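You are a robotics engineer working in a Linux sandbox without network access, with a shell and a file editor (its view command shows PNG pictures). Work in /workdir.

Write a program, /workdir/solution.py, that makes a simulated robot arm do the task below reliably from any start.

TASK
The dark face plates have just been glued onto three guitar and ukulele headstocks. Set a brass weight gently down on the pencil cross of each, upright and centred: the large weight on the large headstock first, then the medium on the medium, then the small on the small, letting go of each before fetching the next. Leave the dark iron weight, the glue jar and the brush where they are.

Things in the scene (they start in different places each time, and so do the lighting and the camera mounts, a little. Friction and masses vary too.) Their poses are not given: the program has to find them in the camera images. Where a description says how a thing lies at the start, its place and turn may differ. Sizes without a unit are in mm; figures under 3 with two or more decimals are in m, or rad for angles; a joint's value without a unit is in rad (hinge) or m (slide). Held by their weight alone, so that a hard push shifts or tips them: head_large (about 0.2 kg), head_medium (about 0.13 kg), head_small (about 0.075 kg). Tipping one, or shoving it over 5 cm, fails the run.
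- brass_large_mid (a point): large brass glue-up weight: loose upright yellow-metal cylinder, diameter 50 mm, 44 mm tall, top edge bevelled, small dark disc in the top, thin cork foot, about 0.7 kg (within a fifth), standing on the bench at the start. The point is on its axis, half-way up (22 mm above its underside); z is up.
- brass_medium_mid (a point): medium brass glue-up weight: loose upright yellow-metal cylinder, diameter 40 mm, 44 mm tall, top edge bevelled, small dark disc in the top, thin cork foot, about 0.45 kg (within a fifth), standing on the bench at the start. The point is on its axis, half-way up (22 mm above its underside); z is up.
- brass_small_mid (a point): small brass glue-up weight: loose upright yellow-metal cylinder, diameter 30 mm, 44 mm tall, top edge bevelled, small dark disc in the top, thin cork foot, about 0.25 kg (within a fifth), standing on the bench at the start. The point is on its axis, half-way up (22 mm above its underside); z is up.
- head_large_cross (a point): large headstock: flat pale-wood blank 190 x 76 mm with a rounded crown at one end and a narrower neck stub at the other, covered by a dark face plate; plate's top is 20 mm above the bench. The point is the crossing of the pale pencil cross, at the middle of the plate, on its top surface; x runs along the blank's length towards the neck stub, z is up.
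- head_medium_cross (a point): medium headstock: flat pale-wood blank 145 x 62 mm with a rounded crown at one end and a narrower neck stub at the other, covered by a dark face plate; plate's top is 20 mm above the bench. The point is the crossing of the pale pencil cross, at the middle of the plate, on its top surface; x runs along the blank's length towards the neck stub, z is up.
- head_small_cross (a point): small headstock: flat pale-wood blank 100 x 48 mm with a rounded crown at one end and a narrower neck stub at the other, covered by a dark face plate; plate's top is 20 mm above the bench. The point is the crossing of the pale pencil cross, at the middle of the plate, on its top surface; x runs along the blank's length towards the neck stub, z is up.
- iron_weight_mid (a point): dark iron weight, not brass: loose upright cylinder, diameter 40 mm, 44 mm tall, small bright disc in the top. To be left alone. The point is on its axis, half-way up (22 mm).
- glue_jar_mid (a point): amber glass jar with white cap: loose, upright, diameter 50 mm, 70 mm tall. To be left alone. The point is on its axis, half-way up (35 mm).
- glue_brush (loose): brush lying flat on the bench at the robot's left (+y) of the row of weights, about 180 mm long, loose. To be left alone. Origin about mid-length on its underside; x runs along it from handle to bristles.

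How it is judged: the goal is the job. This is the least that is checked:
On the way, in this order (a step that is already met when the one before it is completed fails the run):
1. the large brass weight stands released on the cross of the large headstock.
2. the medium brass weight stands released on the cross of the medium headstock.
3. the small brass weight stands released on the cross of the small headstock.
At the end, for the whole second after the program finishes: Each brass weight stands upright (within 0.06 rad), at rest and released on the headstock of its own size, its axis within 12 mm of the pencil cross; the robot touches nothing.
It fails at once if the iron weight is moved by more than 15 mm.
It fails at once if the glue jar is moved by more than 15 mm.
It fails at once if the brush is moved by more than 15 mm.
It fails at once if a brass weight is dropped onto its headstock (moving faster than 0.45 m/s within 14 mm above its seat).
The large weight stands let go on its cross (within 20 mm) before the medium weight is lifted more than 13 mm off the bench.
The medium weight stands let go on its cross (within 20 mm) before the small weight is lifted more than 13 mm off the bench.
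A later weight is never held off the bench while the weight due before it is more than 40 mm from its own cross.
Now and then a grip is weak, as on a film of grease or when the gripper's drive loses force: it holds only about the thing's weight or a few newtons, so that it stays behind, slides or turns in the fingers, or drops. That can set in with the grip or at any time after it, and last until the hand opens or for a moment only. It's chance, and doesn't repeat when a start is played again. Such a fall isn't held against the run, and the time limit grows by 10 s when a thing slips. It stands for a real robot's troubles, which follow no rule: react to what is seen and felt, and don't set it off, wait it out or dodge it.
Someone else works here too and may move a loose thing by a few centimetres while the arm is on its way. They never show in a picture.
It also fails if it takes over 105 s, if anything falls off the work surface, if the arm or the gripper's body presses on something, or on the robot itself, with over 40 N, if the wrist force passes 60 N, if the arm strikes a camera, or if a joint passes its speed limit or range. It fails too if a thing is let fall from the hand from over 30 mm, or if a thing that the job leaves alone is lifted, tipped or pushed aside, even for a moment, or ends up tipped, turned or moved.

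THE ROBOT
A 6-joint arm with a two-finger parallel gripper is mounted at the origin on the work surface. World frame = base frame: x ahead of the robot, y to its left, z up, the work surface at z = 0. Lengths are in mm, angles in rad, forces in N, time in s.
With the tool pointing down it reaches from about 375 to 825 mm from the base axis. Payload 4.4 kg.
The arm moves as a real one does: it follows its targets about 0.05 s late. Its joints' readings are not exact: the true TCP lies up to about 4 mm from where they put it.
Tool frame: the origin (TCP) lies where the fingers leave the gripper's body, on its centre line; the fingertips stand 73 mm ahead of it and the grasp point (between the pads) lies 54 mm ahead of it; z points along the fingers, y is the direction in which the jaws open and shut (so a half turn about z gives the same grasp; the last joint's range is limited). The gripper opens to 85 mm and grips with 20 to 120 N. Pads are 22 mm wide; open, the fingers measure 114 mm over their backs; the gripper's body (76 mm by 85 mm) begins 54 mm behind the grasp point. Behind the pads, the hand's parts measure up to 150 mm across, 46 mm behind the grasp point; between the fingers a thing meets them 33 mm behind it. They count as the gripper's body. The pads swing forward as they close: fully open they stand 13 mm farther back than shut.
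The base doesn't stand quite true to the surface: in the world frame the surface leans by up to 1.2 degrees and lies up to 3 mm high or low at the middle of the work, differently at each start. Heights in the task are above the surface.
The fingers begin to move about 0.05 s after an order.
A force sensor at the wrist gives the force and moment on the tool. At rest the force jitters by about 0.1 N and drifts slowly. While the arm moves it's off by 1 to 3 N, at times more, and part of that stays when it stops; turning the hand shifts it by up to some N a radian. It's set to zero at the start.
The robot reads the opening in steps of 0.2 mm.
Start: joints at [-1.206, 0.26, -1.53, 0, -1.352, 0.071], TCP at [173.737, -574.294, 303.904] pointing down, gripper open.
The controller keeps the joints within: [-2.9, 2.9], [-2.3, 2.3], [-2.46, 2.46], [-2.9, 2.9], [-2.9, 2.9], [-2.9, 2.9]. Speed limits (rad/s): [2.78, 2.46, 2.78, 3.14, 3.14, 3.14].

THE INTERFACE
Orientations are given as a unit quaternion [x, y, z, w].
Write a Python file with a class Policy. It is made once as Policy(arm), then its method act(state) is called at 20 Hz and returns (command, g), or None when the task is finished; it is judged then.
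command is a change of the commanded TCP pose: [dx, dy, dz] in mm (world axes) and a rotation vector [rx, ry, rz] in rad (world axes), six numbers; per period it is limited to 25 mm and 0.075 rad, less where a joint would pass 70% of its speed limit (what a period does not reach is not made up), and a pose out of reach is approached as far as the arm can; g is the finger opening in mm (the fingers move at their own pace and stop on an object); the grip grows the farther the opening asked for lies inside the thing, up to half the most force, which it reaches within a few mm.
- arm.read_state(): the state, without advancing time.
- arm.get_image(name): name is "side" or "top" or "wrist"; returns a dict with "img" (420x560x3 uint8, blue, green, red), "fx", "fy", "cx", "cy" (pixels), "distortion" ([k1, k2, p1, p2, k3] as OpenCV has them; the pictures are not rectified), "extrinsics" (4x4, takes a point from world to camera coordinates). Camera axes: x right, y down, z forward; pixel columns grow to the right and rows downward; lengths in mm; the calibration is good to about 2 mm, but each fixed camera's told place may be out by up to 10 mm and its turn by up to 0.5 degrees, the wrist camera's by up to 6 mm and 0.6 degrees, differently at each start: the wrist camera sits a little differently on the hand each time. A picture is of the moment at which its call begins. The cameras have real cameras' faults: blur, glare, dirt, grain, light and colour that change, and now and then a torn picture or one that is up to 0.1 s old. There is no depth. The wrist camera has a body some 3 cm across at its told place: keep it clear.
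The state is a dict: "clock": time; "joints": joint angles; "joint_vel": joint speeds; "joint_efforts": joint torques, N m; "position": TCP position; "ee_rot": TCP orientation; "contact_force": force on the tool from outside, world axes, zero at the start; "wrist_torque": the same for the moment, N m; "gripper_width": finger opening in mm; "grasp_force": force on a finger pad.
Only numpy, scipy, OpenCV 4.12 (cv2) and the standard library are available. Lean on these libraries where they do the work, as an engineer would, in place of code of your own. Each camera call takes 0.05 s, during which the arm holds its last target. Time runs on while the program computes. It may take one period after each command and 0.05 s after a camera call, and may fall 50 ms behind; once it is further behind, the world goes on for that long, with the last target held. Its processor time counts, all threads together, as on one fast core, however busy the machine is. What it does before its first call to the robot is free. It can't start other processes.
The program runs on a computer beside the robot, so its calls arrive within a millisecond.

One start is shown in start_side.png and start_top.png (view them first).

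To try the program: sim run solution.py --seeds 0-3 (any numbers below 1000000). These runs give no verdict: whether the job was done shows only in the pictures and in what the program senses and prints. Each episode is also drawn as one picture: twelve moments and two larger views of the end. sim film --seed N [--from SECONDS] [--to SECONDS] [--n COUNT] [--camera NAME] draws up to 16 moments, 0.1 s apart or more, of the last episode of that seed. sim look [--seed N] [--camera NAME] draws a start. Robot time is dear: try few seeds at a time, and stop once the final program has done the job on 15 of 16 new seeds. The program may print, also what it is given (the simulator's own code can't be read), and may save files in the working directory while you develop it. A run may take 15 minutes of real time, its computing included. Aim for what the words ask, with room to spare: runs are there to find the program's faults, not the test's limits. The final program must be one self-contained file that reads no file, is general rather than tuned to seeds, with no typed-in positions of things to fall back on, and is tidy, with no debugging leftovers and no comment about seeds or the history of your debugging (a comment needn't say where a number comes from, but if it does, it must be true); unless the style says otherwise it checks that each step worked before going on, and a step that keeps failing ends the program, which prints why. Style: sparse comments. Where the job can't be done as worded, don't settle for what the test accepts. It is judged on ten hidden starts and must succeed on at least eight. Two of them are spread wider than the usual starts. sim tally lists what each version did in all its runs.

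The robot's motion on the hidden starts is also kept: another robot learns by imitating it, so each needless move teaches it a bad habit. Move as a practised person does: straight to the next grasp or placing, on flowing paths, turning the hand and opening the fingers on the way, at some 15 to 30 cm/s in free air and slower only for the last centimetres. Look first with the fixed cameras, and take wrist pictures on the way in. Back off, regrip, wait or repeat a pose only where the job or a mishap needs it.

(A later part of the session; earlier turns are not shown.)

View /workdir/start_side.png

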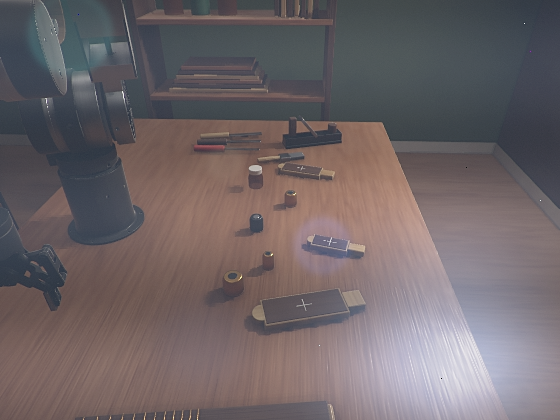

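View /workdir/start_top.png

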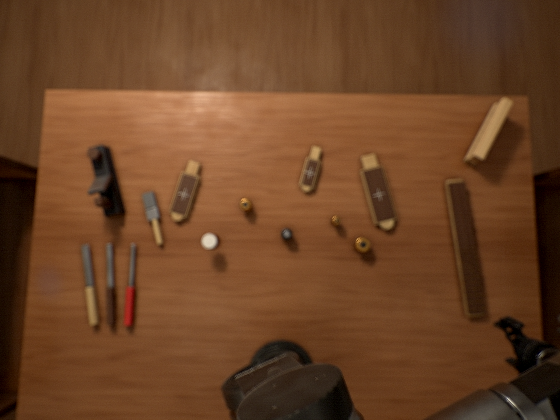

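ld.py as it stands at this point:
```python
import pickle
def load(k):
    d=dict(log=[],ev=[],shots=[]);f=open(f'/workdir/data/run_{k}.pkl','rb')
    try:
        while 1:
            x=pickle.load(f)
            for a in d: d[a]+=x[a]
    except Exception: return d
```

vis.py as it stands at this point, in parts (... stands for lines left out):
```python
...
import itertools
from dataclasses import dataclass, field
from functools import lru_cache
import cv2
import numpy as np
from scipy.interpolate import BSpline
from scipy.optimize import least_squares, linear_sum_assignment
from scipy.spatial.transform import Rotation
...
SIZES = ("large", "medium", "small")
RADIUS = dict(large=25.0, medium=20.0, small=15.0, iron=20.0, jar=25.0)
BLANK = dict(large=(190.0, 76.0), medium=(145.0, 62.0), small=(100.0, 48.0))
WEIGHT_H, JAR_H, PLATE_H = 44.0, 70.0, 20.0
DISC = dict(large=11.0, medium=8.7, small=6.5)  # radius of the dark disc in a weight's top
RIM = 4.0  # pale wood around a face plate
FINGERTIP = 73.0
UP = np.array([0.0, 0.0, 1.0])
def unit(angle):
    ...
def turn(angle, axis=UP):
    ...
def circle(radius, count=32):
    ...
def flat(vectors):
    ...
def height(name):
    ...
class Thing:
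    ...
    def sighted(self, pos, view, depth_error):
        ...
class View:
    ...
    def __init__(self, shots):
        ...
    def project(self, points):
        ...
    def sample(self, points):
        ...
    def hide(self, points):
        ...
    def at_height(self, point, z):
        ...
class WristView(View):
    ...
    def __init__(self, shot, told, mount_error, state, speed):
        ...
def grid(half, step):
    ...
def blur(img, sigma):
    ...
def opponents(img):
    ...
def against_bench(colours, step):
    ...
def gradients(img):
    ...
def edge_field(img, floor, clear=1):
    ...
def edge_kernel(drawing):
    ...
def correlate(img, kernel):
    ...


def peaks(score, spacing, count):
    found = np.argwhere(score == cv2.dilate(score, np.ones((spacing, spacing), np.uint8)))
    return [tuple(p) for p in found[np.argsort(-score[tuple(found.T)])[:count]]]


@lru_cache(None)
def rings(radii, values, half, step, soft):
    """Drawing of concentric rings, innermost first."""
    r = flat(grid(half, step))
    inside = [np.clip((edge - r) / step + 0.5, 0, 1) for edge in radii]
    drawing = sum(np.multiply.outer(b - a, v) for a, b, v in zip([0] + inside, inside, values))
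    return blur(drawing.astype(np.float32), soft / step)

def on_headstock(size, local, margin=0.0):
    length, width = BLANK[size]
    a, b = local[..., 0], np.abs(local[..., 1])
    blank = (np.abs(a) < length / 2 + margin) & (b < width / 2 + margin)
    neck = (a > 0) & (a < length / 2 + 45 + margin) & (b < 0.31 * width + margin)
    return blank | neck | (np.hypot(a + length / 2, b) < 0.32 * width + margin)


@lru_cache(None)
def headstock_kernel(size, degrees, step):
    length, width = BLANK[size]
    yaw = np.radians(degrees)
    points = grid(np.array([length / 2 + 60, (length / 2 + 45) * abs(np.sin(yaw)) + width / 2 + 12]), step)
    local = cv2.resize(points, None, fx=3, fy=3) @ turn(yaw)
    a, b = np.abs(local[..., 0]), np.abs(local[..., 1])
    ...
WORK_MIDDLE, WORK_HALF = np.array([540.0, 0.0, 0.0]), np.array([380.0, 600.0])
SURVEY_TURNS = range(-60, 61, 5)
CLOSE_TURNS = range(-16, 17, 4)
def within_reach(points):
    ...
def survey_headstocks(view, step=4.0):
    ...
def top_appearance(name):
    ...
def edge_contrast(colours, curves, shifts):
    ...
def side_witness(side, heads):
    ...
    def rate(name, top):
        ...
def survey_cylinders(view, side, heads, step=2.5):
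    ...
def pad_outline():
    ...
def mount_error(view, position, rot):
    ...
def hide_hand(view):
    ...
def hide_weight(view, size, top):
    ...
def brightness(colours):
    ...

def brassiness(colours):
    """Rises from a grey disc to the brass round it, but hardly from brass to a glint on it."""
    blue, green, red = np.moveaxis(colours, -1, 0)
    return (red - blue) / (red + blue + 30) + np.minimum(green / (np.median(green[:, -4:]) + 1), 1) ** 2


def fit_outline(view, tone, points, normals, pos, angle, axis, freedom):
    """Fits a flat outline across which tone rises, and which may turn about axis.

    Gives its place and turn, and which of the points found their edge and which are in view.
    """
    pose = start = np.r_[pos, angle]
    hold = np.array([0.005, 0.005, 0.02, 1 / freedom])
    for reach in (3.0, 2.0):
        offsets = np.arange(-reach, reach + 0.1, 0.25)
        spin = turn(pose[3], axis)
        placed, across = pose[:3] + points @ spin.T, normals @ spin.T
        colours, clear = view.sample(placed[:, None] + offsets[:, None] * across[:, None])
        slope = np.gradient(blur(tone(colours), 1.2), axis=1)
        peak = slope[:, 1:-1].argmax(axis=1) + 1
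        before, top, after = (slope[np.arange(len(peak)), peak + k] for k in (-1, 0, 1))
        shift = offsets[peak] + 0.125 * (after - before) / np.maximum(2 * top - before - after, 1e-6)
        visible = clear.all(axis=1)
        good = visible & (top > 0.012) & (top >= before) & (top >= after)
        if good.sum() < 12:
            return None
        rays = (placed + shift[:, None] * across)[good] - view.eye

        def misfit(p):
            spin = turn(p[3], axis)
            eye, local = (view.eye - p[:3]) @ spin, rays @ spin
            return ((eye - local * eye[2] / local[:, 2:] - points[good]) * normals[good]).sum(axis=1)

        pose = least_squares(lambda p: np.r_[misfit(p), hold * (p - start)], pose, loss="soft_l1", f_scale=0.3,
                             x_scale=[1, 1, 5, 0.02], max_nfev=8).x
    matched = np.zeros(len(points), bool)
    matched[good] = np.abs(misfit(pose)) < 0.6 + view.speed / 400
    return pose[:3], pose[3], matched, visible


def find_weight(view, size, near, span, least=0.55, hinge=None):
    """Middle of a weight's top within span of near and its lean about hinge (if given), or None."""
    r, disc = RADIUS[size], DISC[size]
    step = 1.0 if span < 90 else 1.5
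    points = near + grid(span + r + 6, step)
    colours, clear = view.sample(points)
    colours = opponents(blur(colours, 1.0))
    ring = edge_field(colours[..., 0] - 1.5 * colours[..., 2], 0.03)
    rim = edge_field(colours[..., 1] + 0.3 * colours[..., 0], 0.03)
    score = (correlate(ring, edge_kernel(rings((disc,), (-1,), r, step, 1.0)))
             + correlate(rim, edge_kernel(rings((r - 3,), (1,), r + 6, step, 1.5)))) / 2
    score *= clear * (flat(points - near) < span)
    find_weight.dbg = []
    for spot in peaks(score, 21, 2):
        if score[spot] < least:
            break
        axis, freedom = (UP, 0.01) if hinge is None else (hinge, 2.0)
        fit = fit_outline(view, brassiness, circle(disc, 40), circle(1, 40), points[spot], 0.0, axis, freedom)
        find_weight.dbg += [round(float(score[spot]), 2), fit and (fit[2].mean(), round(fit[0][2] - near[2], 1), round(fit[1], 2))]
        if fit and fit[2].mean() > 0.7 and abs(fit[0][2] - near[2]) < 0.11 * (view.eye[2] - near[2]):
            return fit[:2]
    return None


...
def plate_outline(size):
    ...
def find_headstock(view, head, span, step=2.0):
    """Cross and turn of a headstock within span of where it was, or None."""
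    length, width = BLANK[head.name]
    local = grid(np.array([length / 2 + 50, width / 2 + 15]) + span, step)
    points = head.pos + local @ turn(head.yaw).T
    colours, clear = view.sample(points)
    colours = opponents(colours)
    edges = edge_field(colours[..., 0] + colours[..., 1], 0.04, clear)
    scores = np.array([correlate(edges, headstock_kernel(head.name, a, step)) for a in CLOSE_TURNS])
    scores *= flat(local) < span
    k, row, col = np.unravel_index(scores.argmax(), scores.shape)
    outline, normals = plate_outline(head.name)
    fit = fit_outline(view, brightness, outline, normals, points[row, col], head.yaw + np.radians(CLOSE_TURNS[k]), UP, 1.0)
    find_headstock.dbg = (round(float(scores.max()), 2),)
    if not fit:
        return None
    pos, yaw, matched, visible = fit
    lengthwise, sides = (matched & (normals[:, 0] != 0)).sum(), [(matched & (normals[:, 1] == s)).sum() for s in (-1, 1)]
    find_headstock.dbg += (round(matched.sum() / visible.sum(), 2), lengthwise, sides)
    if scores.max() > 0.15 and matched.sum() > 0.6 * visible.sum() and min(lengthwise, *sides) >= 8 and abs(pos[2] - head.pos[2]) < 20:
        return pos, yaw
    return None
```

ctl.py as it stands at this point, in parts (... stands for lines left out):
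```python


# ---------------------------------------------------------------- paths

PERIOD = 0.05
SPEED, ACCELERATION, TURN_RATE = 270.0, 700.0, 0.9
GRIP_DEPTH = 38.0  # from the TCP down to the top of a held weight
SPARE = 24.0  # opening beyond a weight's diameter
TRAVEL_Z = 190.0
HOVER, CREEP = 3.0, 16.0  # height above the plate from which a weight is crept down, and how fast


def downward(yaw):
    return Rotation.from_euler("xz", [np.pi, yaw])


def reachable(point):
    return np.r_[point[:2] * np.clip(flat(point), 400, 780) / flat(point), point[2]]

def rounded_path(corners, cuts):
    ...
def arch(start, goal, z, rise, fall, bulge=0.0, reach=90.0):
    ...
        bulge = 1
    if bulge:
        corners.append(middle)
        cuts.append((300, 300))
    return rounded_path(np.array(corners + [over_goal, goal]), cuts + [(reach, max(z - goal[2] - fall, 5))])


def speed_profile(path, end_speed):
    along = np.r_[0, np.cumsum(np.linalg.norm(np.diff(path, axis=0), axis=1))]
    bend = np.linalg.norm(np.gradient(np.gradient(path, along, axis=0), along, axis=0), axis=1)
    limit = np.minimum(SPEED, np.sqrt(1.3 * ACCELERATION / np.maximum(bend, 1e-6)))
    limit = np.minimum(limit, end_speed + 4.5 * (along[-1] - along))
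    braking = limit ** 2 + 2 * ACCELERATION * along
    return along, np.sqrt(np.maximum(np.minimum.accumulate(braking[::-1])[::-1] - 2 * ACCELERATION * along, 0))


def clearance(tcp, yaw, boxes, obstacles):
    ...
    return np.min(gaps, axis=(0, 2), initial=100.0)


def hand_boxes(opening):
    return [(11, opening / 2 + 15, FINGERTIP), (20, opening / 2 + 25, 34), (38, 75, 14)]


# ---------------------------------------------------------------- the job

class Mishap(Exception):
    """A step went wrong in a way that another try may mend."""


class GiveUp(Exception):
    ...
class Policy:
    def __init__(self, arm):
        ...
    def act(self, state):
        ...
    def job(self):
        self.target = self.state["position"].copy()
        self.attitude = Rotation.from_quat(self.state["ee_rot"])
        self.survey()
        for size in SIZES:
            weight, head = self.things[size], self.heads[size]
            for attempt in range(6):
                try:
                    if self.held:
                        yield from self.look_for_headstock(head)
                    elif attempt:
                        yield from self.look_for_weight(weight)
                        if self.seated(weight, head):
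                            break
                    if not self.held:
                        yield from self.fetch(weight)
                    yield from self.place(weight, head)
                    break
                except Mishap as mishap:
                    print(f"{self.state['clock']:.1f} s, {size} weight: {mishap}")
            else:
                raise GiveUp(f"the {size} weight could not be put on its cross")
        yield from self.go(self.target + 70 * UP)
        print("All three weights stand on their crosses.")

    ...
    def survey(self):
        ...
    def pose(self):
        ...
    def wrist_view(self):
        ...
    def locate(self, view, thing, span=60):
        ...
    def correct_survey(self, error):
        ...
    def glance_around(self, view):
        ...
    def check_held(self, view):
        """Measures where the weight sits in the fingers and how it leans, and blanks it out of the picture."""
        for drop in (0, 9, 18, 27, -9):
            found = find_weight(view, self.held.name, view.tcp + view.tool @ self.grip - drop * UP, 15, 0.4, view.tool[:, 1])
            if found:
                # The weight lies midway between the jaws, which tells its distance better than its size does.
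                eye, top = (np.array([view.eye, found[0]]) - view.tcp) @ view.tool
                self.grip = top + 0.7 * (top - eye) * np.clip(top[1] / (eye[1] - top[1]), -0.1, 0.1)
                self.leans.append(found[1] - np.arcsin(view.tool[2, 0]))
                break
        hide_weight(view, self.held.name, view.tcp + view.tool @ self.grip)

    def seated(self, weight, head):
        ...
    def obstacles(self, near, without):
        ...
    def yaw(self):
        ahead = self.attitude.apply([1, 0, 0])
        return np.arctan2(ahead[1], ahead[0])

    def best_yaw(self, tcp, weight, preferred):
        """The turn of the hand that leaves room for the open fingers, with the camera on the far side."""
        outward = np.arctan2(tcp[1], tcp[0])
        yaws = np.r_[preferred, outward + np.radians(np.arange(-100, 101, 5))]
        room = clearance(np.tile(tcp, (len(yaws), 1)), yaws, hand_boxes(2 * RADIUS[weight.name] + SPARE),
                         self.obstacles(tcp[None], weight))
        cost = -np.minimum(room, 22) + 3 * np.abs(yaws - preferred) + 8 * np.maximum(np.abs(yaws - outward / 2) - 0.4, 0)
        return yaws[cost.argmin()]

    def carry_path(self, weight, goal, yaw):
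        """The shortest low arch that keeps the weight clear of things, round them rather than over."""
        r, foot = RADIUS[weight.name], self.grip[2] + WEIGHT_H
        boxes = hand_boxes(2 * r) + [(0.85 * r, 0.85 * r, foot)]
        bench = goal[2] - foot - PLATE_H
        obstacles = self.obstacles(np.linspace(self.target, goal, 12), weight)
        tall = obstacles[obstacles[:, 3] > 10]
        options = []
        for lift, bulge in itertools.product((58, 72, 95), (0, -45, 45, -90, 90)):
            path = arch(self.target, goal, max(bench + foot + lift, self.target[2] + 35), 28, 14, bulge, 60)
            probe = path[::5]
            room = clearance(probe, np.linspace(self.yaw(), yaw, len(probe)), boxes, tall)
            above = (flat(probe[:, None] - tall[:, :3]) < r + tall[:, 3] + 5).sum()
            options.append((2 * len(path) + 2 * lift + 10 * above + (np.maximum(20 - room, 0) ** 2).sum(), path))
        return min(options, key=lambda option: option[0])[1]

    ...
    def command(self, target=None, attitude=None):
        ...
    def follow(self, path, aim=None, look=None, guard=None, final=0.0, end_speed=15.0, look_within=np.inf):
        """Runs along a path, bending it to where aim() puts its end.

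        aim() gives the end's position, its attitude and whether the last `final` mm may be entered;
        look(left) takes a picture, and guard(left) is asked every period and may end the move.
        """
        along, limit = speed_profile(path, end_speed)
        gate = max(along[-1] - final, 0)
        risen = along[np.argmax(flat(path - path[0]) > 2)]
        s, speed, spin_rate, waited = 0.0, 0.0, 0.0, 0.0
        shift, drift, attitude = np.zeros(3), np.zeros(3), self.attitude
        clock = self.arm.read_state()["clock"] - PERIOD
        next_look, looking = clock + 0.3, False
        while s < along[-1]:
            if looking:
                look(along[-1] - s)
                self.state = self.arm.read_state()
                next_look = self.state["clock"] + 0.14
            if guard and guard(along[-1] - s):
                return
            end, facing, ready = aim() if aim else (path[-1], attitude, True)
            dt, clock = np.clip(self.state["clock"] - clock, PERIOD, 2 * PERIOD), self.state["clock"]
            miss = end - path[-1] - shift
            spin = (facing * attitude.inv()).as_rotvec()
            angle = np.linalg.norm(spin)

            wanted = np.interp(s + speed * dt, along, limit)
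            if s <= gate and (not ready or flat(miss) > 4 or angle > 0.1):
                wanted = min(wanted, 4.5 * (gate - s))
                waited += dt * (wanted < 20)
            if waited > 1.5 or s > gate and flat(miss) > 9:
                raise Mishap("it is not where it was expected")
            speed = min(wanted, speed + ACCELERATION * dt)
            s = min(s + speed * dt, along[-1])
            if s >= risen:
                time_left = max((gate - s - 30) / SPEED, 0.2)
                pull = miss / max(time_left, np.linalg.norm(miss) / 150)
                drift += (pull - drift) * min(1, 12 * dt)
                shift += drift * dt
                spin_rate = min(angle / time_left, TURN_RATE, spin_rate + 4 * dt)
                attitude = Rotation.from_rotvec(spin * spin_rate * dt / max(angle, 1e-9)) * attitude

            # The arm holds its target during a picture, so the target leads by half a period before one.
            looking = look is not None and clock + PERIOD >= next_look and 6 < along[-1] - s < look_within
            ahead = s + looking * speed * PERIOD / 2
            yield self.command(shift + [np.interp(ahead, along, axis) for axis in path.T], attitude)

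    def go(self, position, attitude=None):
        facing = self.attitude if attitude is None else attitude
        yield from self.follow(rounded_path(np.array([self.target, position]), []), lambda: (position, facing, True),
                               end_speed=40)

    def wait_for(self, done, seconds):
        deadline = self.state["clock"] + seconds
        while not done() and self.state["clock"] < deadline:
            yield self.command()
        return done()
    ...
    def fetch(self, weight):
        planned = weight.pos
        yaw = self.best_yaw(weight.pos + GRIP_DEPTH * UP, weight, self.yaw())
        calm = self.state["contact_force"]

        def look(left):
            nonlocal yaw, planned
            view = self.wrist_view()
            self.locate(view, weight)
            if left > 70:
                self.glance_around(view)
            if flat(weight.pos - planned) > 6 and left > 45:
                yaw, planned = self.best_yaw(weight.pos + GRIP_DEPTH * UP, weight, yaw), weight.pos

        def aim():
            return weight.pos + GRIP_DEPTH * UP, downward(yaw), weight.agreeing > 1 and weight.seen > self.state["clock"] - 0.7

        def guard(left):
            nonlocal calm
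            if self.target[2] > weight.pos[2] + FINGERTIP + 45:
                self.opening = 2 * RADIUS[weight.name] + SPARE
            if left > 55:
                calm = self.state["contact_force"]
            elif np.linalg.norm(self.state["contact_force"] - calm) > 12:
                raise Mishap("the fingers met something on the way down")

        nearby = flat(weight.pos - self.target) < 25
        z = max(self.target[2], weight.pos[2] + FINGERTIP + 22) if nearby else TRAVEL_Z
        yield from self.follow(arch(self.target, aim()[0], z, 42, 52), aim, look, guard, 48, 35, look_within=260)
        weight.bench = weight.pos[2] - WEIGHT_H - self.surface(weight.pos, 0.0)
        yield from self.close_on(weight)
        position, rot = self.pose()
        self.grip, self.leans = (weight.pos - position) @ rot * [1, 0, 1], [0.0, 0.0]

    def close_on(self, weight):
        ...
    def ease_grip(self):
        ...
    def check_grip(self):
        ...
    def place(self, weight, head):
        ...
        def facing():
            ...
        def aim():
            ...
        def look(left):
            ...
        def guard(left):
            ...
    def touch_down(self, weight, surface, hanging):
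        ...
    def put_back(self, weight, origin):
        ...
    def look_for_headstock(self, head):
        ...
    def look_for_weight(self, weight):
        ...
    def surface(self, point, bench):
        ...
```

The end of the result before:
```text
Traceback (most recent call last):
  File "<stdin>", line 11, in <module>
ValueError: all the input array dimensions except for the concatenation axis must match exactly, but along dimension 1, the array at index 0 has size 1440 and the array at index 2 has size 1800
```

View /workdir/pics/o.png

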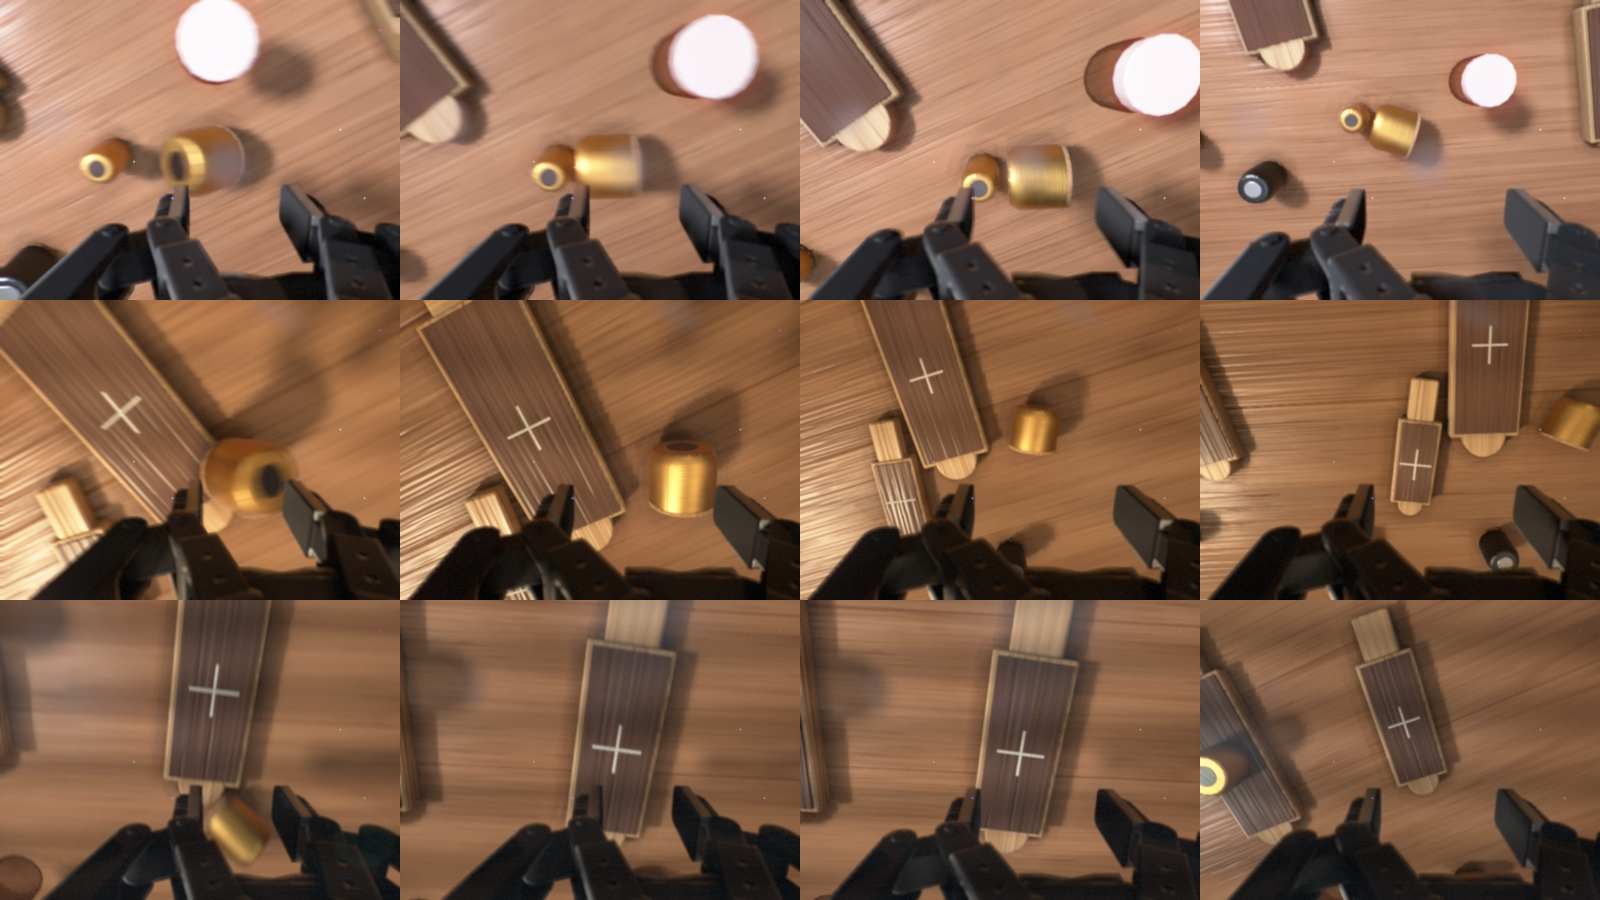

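```bash
cd /workdir; python3 - <<'E'
from ld import load
from vis import *
rows=[]
for k,t in ((1,5.2),(2,5.),(3,12.4)):
    S=[(st,f) for n,st,f in load(k)['shots'] if st['clock']>t]
    a=[];b=[]
    for st,f in S[:4]:
        im=f['img'].astype('f4');c=opponents(blur(im,1));g=c[...,1]-2*c[...,2];g-=np.median(g[:250])
        a.append(cv2.resize(im,(420,315)));b.append(cv2.resize(np.dstack([80+g*200]*3),(420,315)))
    rows+=[np.hstack(a),np.hstack(b)]
cv2.imwrite('pics/o.png',np.vstack(rows).clip(0,255).astype('u1'))
L=[l[0] for l in load(42951)['log']][::3]
J=np.array([s['joints'] for s in L]);P=np.array([s['position'] for s in L]);Z=Rotation.from_quat([s['ee_rot'] for s in L]).apply([0,0,1])
def r(p):
    a,b,h,w=p;rr=a*np.sin(J[:,1])+b*np.sin(J[:,1]-J[:,2]);z=h+a*np.cos(J[:,1])+b*np.cos(J[:,1]-J[:,2])
    return (np.c_[rr*np.cos(J[:,0]),rr*np.sin(J[:,0]),z]+w*Z-P).ravel()
o=least_squares(r,[400,500,300,300]);print(o.x,abs(o.fun).max())
E
```

View /workdir/pics/o.png

```text
[363.67985193 520.49100738 326.72045509 260.11697553] 42.882917191573874
```

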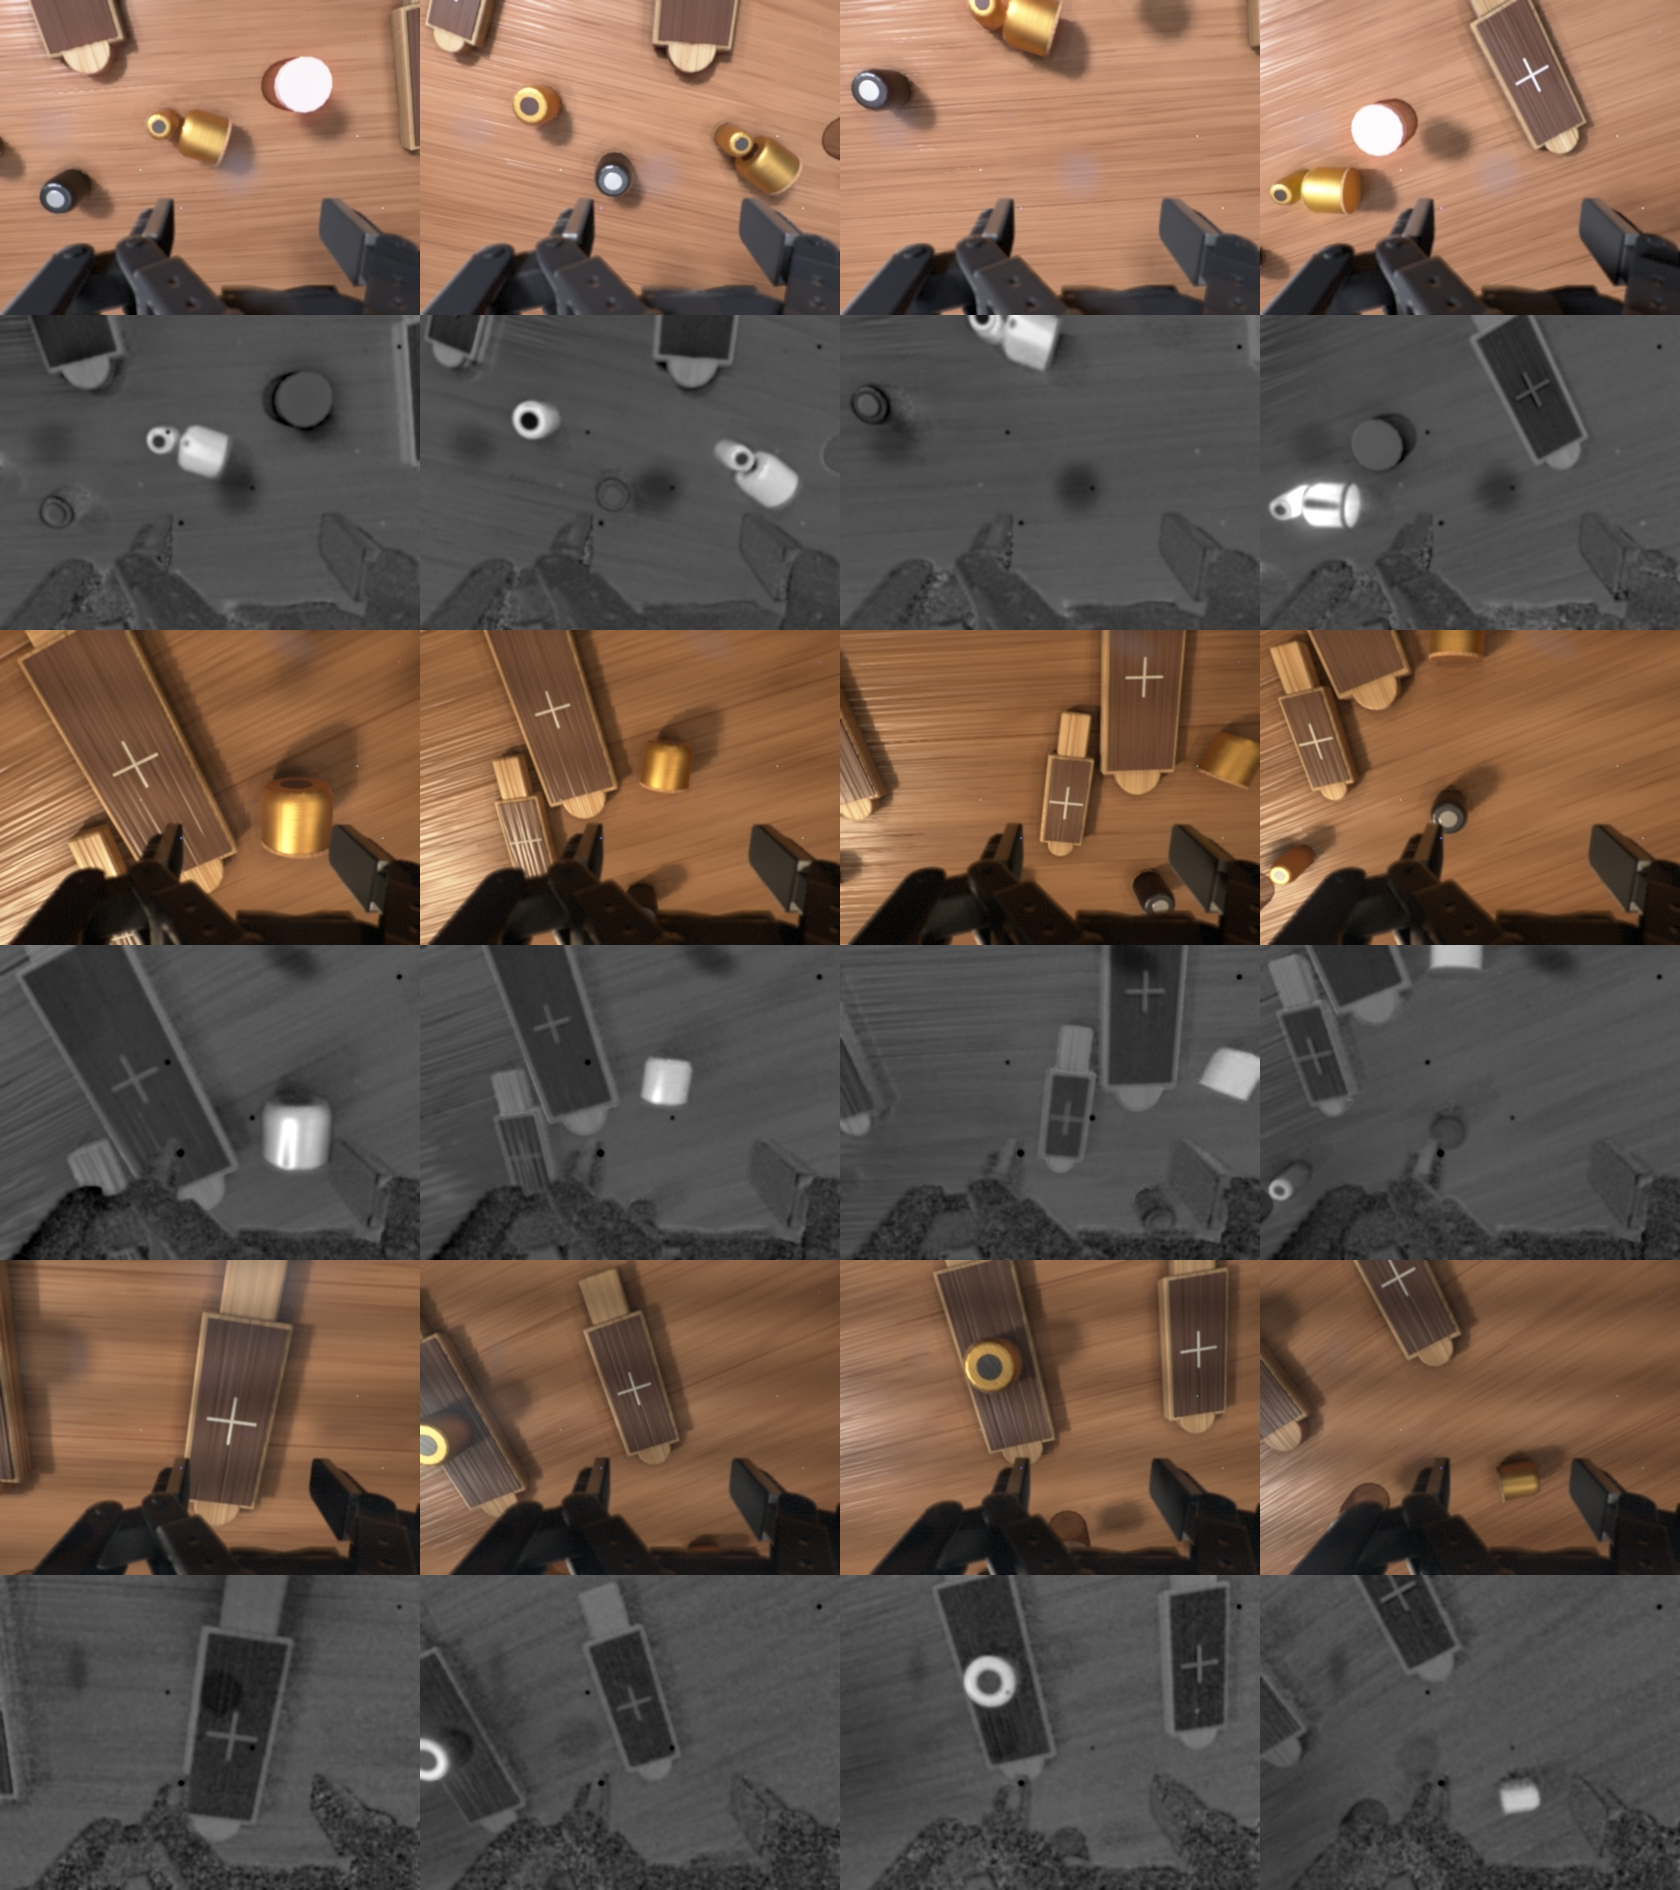

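```bash
cd /workdir; python3 - <<'E'
s=open('vis.py').read()
s=s.replace('''def fit_outline(view, tone, points, normals, pos, angle, axis, freedom):
    """Fits a flat outline across which tone rises, and which may turn about axis.
''','''def fit_outline(view, tone, points, normals, pos, frame, axis, freedom):
    """Fits a flat outline across which tone rises, and which may turn out of frame about axis.
''').replace("np.r_[pos, angle]","np.r_[pos, 0.0]").replace("turn(pose[3], axis)","turn(pose[3], axis) @ frame").replace("turn(p[3], axis)","turn(p[3], axis) @ frame")
s=s.replace('''span, least=0.55, hinge=None):
    """Middle of a weight's top within span of near and its lean about hinge (if given), or None."""''','''span, least=0.55, hinge=None, frame=np.eye(3)):
    """Middle of a weight's top within span of near and its lean about hinge (if given), or None.

    The top is expected to face along the z axis of frame.
    """''')
s=s.replace('''    points = near + grid(span + r + 6, step)
''','''    local = grid(span + r + 6, step)
    points = near + local @ frame.T
''').replace("clear * (flat(points - near) < span)","clear * (flat(local) < span)").replace("points[spot], 0.0, axis","points[spot], frame, axis")
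s=s.replace("abs(fit[0][2] - near[2]) < 0.11 * (view.eye[2] - near[2])","np.linalg.norm(fit[0] - points[spot]) < 0.11 * np.linalg.norm(view.eye - near)")
s=s.replace('''    fit = fit_outline(view, brightness, outline, normals, points[row, col], head.yaw + np.radians(CLOSE_TURNS[k]), UP, 1.0)''','''    yaw = head.yaw + np.radians(CLOSE_TURNS[k])
    fit = fit_outline(view, brightness, outline, normals, points[row, col], turn(yaw), UP, 1.0)''').replace("    pos, yaw, matched, visible = fit","    pos, twist, matched, visible = fit").replace("        return pos, yaw\n","        return pos, yaw + twist\n")
s=s.replace('''@lru_cache(None)
def plate_outline''','''def gold(colours):
    tint = opponents(blur(colours, 1.0))
    return tint[..., 1] - 2 * tint[..., 2]


def find_brass(view, size, near, span, step=2.0):
    """Middle of the most brass-coloured patch as big as a weight, or None."""
    points = near + grid(span, step)
    colours, clear = view.sample(points)
    if not clear.any():
        return None
    tint = gold(colours)
    patch = rings((RADIUS[size] - 2,), (1,), 30, step, 2.0)
    score = correlate((tint - np.median(tint[clear > 0])) * clear, patch / patch.sum())
    spot = peaks(score, 9, 1)[0]
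    find_brass.dbg = score[spot]
    return points[spot] if score[spot] > 0.27 else None


def find_lying(view, size, near):
    """Middle of a weight on its side, seen from straight above, and the likely heading of its top; or None."""
    r = RADIUS[size]
    points = near + grid(70, 1.0)
    colours, clear = view.sample(points)
    edges = edge_field(gold(colours), 0.02, clear)
    gx, gy = gradients(blur(np.log(colours[..., 1] + 25), 1.0))
    streaks = blur(gy * gy - gx * gx, 5), blur(-2 * gx * gy, 5), blur(gx * gx + gy * gy, 5) + 1e-5
    best = (0.0,)
    for heading in np.radians(np.arange(0, 360, 5)):
        local = grid(40, 1.0) @ turn(heading)
        a, b = local[..., 0], np.abs(local[..., 1])
        inside = np.minimum.reduce([a + 22, 22 - a, r - 1.5 - b, (r + 13 - a - b) / 1.4])
        shape = correlate(edges, edge_kernel(blur(np.clip(inside + 0.5, 0, 1).astype(np.float32), 1.0)))
        # The glints on a cylinder run along its axis.
        score = shape + 0.15 * (streaks[0] * np.cos(2 * heading) + streaks[1] * np.sin(2 * heading)) / streaks[2]
        spot = peaks(score * (flat(points - near) < 35), 9, 1)[0]
        best = max(best, (score[spot], spot, heading))
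    find_lying.dbg = best
    return (points[best[1]], best[2]) if best[0] > 0.5 else None


@lru_cache(None)
def plate_outline''')
open('vis.py','w').write(s)

s=open('ctl.py').read()
s=s.replace('''def downward(yaw):
    return Rotation.from_euler("xz", [np.pi, yaw])''','''def downward(yaw, pitch=0.0):
    """The hand with its camera towards yaw, and its fingers swung that way by pitch."""
    return Rotation.from_euler("yxz", [pitch, np.pi, yaw])


def bearing(point):
    return np.arctan2(point[1], point[0])


def wrapped(angle):
    return (angle + np.pi) % (2 * np.pi) - np.pi''')
s=s.replace('''def speed_profile(path, end_speed):
    along = np.r_[0, np.cumsum(np.linalg.norm(np.diff(path, axis=0), axis=1))]
    bend = np.linalg.norm(np.gradient(np.gradient(path, along, axis=0), along, axis=0), axis=1)
    limit = np.minimum(SPEED,''','''def speed_profile(path, top_speed, end_speed):
    along = np.r_[0, np.cumsum(np.linalg.norm(np.diff(path, axis=0), axis=1) + 1e-6)]
    bend = np.linalg.norm(np.gradient(np.gradient(path, along, axis=0), along, axis=0), axis=1)
    limit = np.minimum(top_speed,''').replace("speed_profile(path, end_speed)","speed_profile(path, CARRY_SPEED if self.held else SPEED, end_speed)").replace("SPEED, ACCELERATION, TURN_RATE = 270.0,","SPEED, CARRY_SPEED, ACCELERATION, TURN_RATE = 270.0, 220.0,")
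s=s.replace("s, speed, spin_rate, waited = 0.0, 0.0, 0.0, 0.0","s = speed = spin_rate = waited = 0.0\n        angle = np.inf").replace("while s < along[-1]:","while s < along[-1] or angle > 0.02:").replace("waited += dt * (wanted < 20)","waited += dt * (wanted < 20 and not ready)")
s=s.replace('''# ---------------------------------------------------------------- the job''','''def tilted_clearance(tcp, attitude, opening, obstacles):
    """Like clearance, for one pose of any attitude, with the hand as a cloud of balls."""
    gap = opening / 2
    parts = [((-11, 0, 11), (-gap - 13, -gap, gap, gap + 13), (45, 58, 70), 2),
             ((-15, 15), (-gap - 18, gap + 18), (30,), 8),
             ((-30, 0, 30), (-65, -32, 0, 32, 65), (8,), 14),
             ((-36, 36), (-36, 0, 36), (-30, -70, -110, -150), 20)]
    balls = np.array([(*p, radius) for xs, ys, zs, radius in parts for p in itertools.product(xs, ys, zs)])
    away = obstacles[:, None, :3] - tcp - attitude.apply(balls[:, :3])
    return (np.maximum(flat(away) - obstacles[:, 3:], -away[..., 2]) - balls[:, 3]).min(initial=100.0)


def within_arm(tcp, attitude):
    wrist = tcp - attitude.apply([0, 0, WRIST_LENGTH])
    return 375 < flat(wrist) < 820 and abs(wrapped(bearing(attitude.apply([1, 0, 0])) - bearing(wrist))) < 2.6


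# ---------------------------------------------------------------- the job''')
s=s.replace("TRAVEL_Z = 190.0","TRAVEL_Z, SEARCH_Z = 190.0, 260.0\nGRASP_POINT, WRIST_LENGTH = 54.0, 260.0\nPICK_PITCH, STAND_PITCH = np.radians([-25, 63])  # of the hand, to stand a fallen weight up")
s=s.replace("yield from self.look_for_weight(weight)","yield from self.recover(weight)")
s=s.replace('''        for drop in (0, 9, 18, 27, -9):''','''        for drop in (0, 9, 18, 27, 36, -9):''').replace('''                self.grip = top + 0.7 * (top - eye) * np.clip(top[1] / (eye[1] - top[1]), -0.1, 0.1)
''','''                self.grip = top + 0.7 * (top - eye) * top[1] / (eye[1] - top[1]) * (abs(top[1]) < 2.5)
                self.grip_seen = view.clock
''')
s=s.replace('''        ahead = self.attitude.apply([1, 0, 0])
        return np.arctan2(ahead[1], ahead[0])''','''        return bearing(self.attitude.apply([1, 0, 0]))''').replace("outward = np.arctan2(tcp[1], tcp[0])","outward = bearing(tcp)")
s=s.replace("(58, 72, 95)","(46, 64, 80, 95)").replace("self.target[2] + 35), 28, 14, bulge","self.target[2] + 32), 24, 10, bulge")
s=s.replace('''    def go(self, position, attitude=None):
        facing = self.attitude if attitude is None else attitude
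        yield from self.follow(rounded_path(np.array([self.target, position]), []), lambda: (position, facing, True),
                               end_speed=40)
''','''    def go(self, position, attitude=None, guard=None, over=None, end_speed=30):
        """Moves in a line, or in an arch at height over."""
        facing = self.attitude if attitude is None else attitude
        if over is None:
            path, final = rounded_path(np.array([self.target, position]), []), 0
        else:
            path, final = arch(self.target, position, over, 45, 30), over - position[2]
        yield from self.follow(path, lambda: (position, facing, True), None, guard, final, end_speed)

    def settle(self):
        yield from self.wait_for(lambda: self.speed < 20 and flat(self.state["position"] - self.target) < 3, 0.6)
''')
a=s.index("        weight.bench = weight.pos[2]")
s=s[:a]+'''        weight.bench = weight.pos[2] - WEIGHT_H - self.surface(weight.pos, None)
        yield from self.close_on(weight, 2 * RADIUS[weight.name])
        self.leans, self.grip_seen = [0.0, 0.0], self.state["clock"]

    def close_on(self, weight, width):
        """Grips only lightly: the pads swing forward as they squeeze, and would press the weight on the bench."""
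        self.opening = width - 1.3
        yield from self.wait_for(lambda: self.state["gripper_width"] < width + 1, 0.8)
        if not (yield from self.wait_for(lambda: self.state["grasp_force"] > 5, 0.15)):
            self.opening = width - 2.5
            yield from self.wait_for(lambda: self.state["grasp_force"] > 5, 0.25)
        if self.state["grasp_force"] < 5 or abs(self.state["gripper_width"] - width) > 3:
            raise Mishap("the fingers did not get a grip")
        position, rot = self.pose()
        self.grip = (weight.pos - position) @ rot * [1, 0, 1]
        self.held, self.width, self.grasp_z = weight, width, position[2]
        self.loads, self.squeezes = [], []

    def feel(self):
        """Notes the load on the hand and follows the held weight, unless it is gone."""
        self.loads.append(self.state["contact_force"][2])
        self.squeezes.append(self.state["grasp_force"])
        if self.state["gripper_width"] < self.width - 4.5 or max(self.squeezes[-4:]) < 0.2:
            self.held = None
            raise Mishap("it slipped out of the fingers")
        position, rot = self.pose()
        self.held.pos = position + rot @ self.grip

    def carry(self, left):
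        """Guard for moves with a weight: a firm grip in the air, a light one for the landing."""
        self.feel()
        if left < 20:
            self.ease_grip()
        elif self.state["position"][2] > self.grasp_z + 0.7 or len(self.loads) > 5:
            self.opening = self.width - 6
        return left < 30 and len(self.loads) > 8 and self.loads[-1] > np.median(self.loads[-8:]) + 7

    def ease_grip(self):
        """The arm is stiff, so the weight lands in a grip light enough to let it slide."""
        force = self.state["grasp_force"]
        if self.opening < self.width - 4:
            self.opening = np.clip(self.state["gripper_width"] + 0.9, self.width - 3.5, self.width - 0.6)
        elif force < 45:
            self.opening = np.clip(self.opening + 0.012 * (force - 16), self.width - 3.5, self.width)

    def touch_down(self, travel, speed=CREEP):
        """Lowers the weight, by travel at most, until something carries it, and lets go."""
        floor, hanging = self.target[2] - travel, np.median(self.loads[-8:])
        while self.state["contact_force"][2] < hanging + 3:
            self.feel()
            self.ease_grip()
            if self.target[2] < floor:
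                raise Mishap("it met nothing to stand on")
            yield self.command(self.target - speed * PERIOD * UP)
        self.contact = self.state["position"].copy()
        self.held, self.opening = None, self.width + SPARE
        yield self.command(np.r_[self.target[:2], self.state["position"][2]])
        yield from self.wait_for(lambda: self.state["gripper_width"] > self.opening - 14, 1.0)

    def place(self, weight, head):
        origin, first_grip = weight.pos, self.grip
        sliding = False

        def aim():
            lean = np.median(self.leans[-3:])
            facing = downward(yaw, -lean if abs(lean) > 0.12 else 0.0)
            hover = HOVER if self.grip_seen > self.state["clock"] - 0.9 else HOVER + 12
            end = head.pos + (WEIGHT_H + hover) * UP - facing.apply(self.grip)
            return end, facing, head.seen > self.state["clock"] - 2.0

        def look(left):
            nonlocal sliding
            view = self.wrist_view()
            self.check_held(view)
            sliding = self.grip[2] - first_grip[2] > 7 and flat(self.target - origin) < 15
            if not sliding:
                self.locate(view, head, 50)

        yaw = self.yaw()
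        yaw = self.best_yaw(aim()[0], weight, yaw)
        path = self.carry_path(weight, aim()[0], yaw)
        yield from self.follow(path, aim, look, lambda left: self.carry(left) or sliding, 12, CREEP)
        if sliding:
            yield from self.put_back(weight, origin)
            raise Mishap("it slid in the fingers as they rose")
        yield from self.touch_down(weight.pos[2] - WEIGHT_H - head.pos[2] + 10)
        view = self.wrist_view()
        found = find_weight(view, weight.name, np.r_[weight.pos[:2], head.pos[2] + WEIGHT_H], 20, 0.4)
        if found:
            weight.pos = found[0]
            hide_weight(view, weight.name, weight.pos)
            self.locate(view, head, 50)
        if not (found and self.seated(weight, head)):
            raise Mishap("it is not seen standing on its cross")

    # ------------------------------------------------------------ mishaps

    def put_back(self, weight, origin):
        self.ease_grip()
        yield from self.settle()
        self.check_held(self.wrist_view())
        self.feel()
        lift = weight.pos[2] - origin[2]
        if lift < 6 or self.grip[2] > FINGERTIP - 7 or self.grip_seen < self.state["clock"]:
            self.held = None
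        else:
            self.loads = self.loads[-1:]
            yield from self.touch_down(lift + 10, 2 * CREEP)

    def look_for_headstock(self, head):
        """Backs off, weight in hand, to where the whole plate shows."""
        self.opening = self.width - 6
        vantage = reachable(np.r_[head.pos[:2], TRAVEL_Z] - 35 * unit(self.yaw()))
        yield from self.go(vantage, downward(self.yaw()), lambda left: self.feel(), over=TRAVEL_Z)
        yield from self.settle()
        view = self.wrist_view()
        self.check_held(view)
        if not self.locate(view, head, 90):
            raise Mishap("its headstock is not to be seen")

    def recover(self, weight):
        """Finds the weight again, and stands it up if it fell over."""
        self.opening = 2 * RADIUS[weight.name] + SPARE
        yield from self.wait_for(lambda: self.state["gripper_width"] > self.opening - 8, 0.6)
        yield from self.go(np.r_[self.target[:2], max(self.target[2], weight.bench + WEIGHT_H + FINGERTIP + 25)])
        if self.spot_standing(self.wrist_view(), weight, weight.pos, 70):
            return
        for _ in range(4):
            fallen = yield from self.search(weight)
            if not fallen:
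                return
            yield from self.stand_up(weight, *fallen)
        raise GiveUp(f"the {weight.name} weight could not be stood up")

    def spot_standing(self, view, weight, near, span):
        hide_hand(view)
        found = find_weight(view, weight.name, np.r_[near[:2], weight.bench + WEIGHT_H + PLATE_H / 2], span)
        if found:
            weight.pos = view.at_height(found[0], weight.bench + self.surface(found[0], None) + WEIGHT_H)
            weight.cov, weight.seen, weight.agreeing = np.eye(3) * 3.0 ** 2, view.clock, 1
        return found

    def surface(self, point, unused):
        on_plate = any(on_headstock(h.name, (point - h.pos) @ turn(h.yaw)) for h in self.heads.values())
        return PLATE_H * on_plate

    def view_from_above(self, point, z, weight):
        """Picture with the camera over point, in which the other weights are blanked out."""
        outward = bearing(point)
        vantage = reachable(np.r_[point[:2], z] - turn(outward) @ [55, 24, 0])
        yield from self.go(vantage, downward(outward), over=max(z, self.target[2]))
        yield from self.settle()
        view = self.wrist_view()
        for size in SIZES:
            if size != weight.name:
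                hide_weight(view, size, self.things[size].pos)
        return view

    def search(self, weight):
        """Looks round about for the weight; gives its middle and heading if it lies on its side."""
        r, last = RADIUS[weight.name], weight.pos
        for offset in ((0, 0), (-150, 0), (0, 230), (0, -230), (170, 0)):
            near = reachable(np.r_[last[:2] + offset, weight.bench + r])
            view = yield from self.view_from_above(near, SEARCH_Z, weight)
            if self.spot_standing(view, weight, near, 170):
                return None
            near = find_brass(view, weight.name, near, 230)
            for _ in range(4):
                if near is None:
                    break
                view = yield from self.view_from_above(near, TRAVEL_Z, weight)
                if self.spot_standing(view, weight, near, 60):
                    return None
                near = view.at_height(near, weight.bench + self.surface(near, None) + r)
                lying = find_lying(view, weight.name, near)
                if lying and flat(lying[0] - near) < 6:
                    return lying
                near = lying[0] if lying else find_brass(view, weight.name, near, 120)
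        raise GiveUp(f"the {weight.name} weight is not to be seen")

    def free_spot(self, weight):
        """A place on the bench, and a heading, with room to lay the hand nearly flat."""
        options = []
        for radius, angle in itertools.product(range(410, 760, 40), np.arange(-0.66, 0.67, 0.11)):
            spot = radius * unit(angle) + weight.bench * UP
            obstacles = self.obstacles(spot + np.outer([-90, 0, 90], unit(angle + np.pi / 2)), weight)
            around = (flat(obstacles[:, :3] - spot) - obstacles[:, 3]).min(initial=100) - 50
            for yaw in (angle - np.pi / 2, angle + np.pi / 2):
                attitude = downward(yaw, STAND_PITCH)
                tcp = spot + 28 * UP - attitude.apply([0, 0, GRASP_POINT])
                room = min(around, tilted_clearance(tcp, attitude, 2 * RADIUS[weight.name] + SPARE, obstacles), 30)
                options.append((flat(spot - weight.pos) + 60 * abs(yaw - self.yaw()) - 40 * room, spot, yaw))
        return min(options, key=lambda option: option[0])[1:]

    def stand_up(self, weight, middle, heading):
        """Takes a lying weight from its top end and tips it upright, or first moves it to where there is room."""
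        r = RADIUS[weight.name]
        weight.pos, self.opening = middle, 2 * r + SPARE
        obstacles = self.obstacles(middle[None], weight)
        for yaw in (heading, heading + np.pi):
            attitude = downward(yaw, PICK_PITCH)
            offset = 5 * unit(yaw) + max(26 - r, 2) * UP - attitude.apply([0, 0, GRASP_POINT])
            if not within_arm(middle + offset, attitude) or tilted_clearance(middle + offset, attitude, self.opening, obstacles) < 3:
                continue
            if abs(wrapped(yaw - bearing(middle)) - wrapped(self.yaw() - bearing(middle))) > 3:
                yield from self.view_from_above(middle, TRAVEL_Z, weight)
            yield from self.go(middle + offset + 60 * UP, attitude, over=TRAVEL_Z)
            yield from self.settle()
            view = self.wrist_view()
            frame = turn(yaw) @ turn(np.pi / 2, unit(np.pi / 2))
            top = find_weight(view, weight.name, middle + WEIGHT_H / 2 * unit(yaw), 14, 0.35, UP, frame)
            if top:
                weight.pos = middle + (top[0] - middle) @ unit(yaw + np.pi / 2) * unit(yaw + np.pi / 2)
                yield from self.pick_lying(weight, weight.pos + offset, attitude, 2 * r)
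                spot, yaw = self.free_spot(weight)
                yield from self.lay(weight, spot + WEIGHT_H / 2 * UP, downward(yaw, STAND_PITCH))
                return

        tcp = middle + max(FINGERTIP + 4 - r, r + 32) * UP
        grasps = [(bearing(middle) + wrapped(heading + k * np.pi / 2 - bearing(middle)), WEIGHT_H if k % 2 else 2 * r)
                  for k in range(4)]
        yaw, width = max(grasps, key=lambda g: clearance(tcp[None], np.array(g[:1]), hand_boxes(g[1] + 16), obstacles)[0].clip(max=20)
                         - 3 * abs(g[0] - bearing(middle)))
        self.opening = width + 16
        yield from self.go(tcp + 60 * UP, downward(yaw), over=TRAVEL_Z)
        yield from self.pick_lying(weight, tcp, downward(yaw), width)
        spot, across = self.free_spot(weight)
        yield from self.lay(weight, spot + r * UP, downward(across if width == 2 * r else bearing(spot)))

    def pick_lying(self, weight, tcp, attitude, width):
        calm = self.state["contact_force"]

        def guard(left):
            if np.linalg.norm(self.state["contact_force"] - calm) > 10:
                raise Mishap("the fingers met something beside it")

        yield from self.go(tcp + 28 * UP, attitude, guard)
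        while self.target[2] > tcp[2] + 0.01:
            guard(0)
            yield self.command(np.r_[tcp[:2], max(self.target[2] - 1.6, tcp[2])])
        yield from self.close_on(weight, width)

    def lay(self, weight, middle, attitude):
        try:
            yield from self.go(self.target + 75 * UP, guard=lambda left: self.carry(np.inf))
            yield from self.go(middle + 10 * UP - attitude.apply(self.grip), attitude, self.carry, self.target[2], CREEP)
            yield from self.touch_down(25)
        finally:
            self.held = None
        yield from self.go(self.target + 60 * UP - attitude.apply([0, 0, 25]))
'''
s=s.replace(", None) + r",") + r").replace("self.surface(weight.pos, None)","self.surface(weight.pos)").replace("self.surface(found[0], None)","self.surface(found[0])").replace("point, unused)","point)")
open('ctl.py','w').write(s)
E
cat > t8.py <<'E'
from vis import *
from ld import load
np.set_printoptions(precision=1,suppress=True,linewidth=200)
def P(st): return st['position'],Rotation.from_quat(st['ee_rot']).as_matrix()
import time
for k,t,size in ((1,5.2,'large'),(2,5.,'large'),(3,12.4,'medium')):
  d=load(k);W=[x for x in d['shots'] if x[0]=='wrist']
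  m=mount_error(View([W[0][2]]),*P(W[0][1]));T=np.eye(4);T[:3,3],T[:3,:3]=P(W[0][1]);told=np.linalg.inv(W[0][2]['extrinsics']@T)
  for n,st,f in W:
    if st['clock']<t: continue
    v=WristView(f,told,m,st,0);hide_hand(v);p=find_brass(v,size,np.r_[v.tcp[:2],RADIUS[size]],230);t0=time.time()
    r=p is not None and find_lying(v,size,p)
    print(k,p,round(find_brass.dbg,2),r and (r[0],round(np.degrees(r[1])),round(find_lying.dbg[0],2)),round(time.time()-t0,2))
E
python3 t8.py
```

```text
1 [516.9  -1.3  25. ] 0.57 (array([516.9,  -1.3,  25. ]), 70, np.float64(1.04)) 0.19
1 [514.6 -10.1  25. ] 0.55 (array([512.6, -12.1,  25. ]), 250, np.float64(0.91)) 0.19
1 [516.9   0.8  25. ] 0.54 (array([516.9,   0.8,  25. ]), 70, np.float64(0.79)) 0.19
1 [525.   18.4  25. ] 0.78 (array([524. ,  11.4,  25. ]), 55, np.float64(0.79)) 0.19
1 [519.  -6.  25.] 0.55 (array([518.,  -6.,  25.]), 250, np.float64(0.8)) 0.19
2 [ 588.8 -191.2   25. ] 0.58 (array([ 590.8, -189.2,   25. ]), 150, np.float64(0.94)) 0.19
2 [ 593.3 -197.6   25. ] 0.55 (array([ 593.3, -198.6,   25. ]), 160, np.float64(1.05)) 0.19
2 [ 595.7 -203.4   25. ] 0.52 (array([ 597.7, -199.4,   25. ]), 340, np.float64(0.92)) 0.2
2 None 0.24 False 0.0
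2 [ 597.2 -194.7   25. ] 0.49 (array([ 594.2, -196.7,   25. ]), 160, np.float64(0.75)) 0.2
2 [ 586.  -193.1   25. ] 0.61 (array([ 583. , -193.1,   25. ]), 160, np.float64(0.97)) 0.19
3 None 0.06 False 0.0
3 None 0.18 False 0.0
3 [691.7 -84.5  20. ] 0.3 (array([691.7, -93.5,  20. ]), 305, np.float64(0.67)) 0.2
3 [ 404.6 -295.8   20. ] 0.47 (array([ 404.6, -295.8,   20. ]), 245, np.float64(0.99)) 0.2
3 None 0.1 False 0.0
3 None 0.18 False 0.0
```

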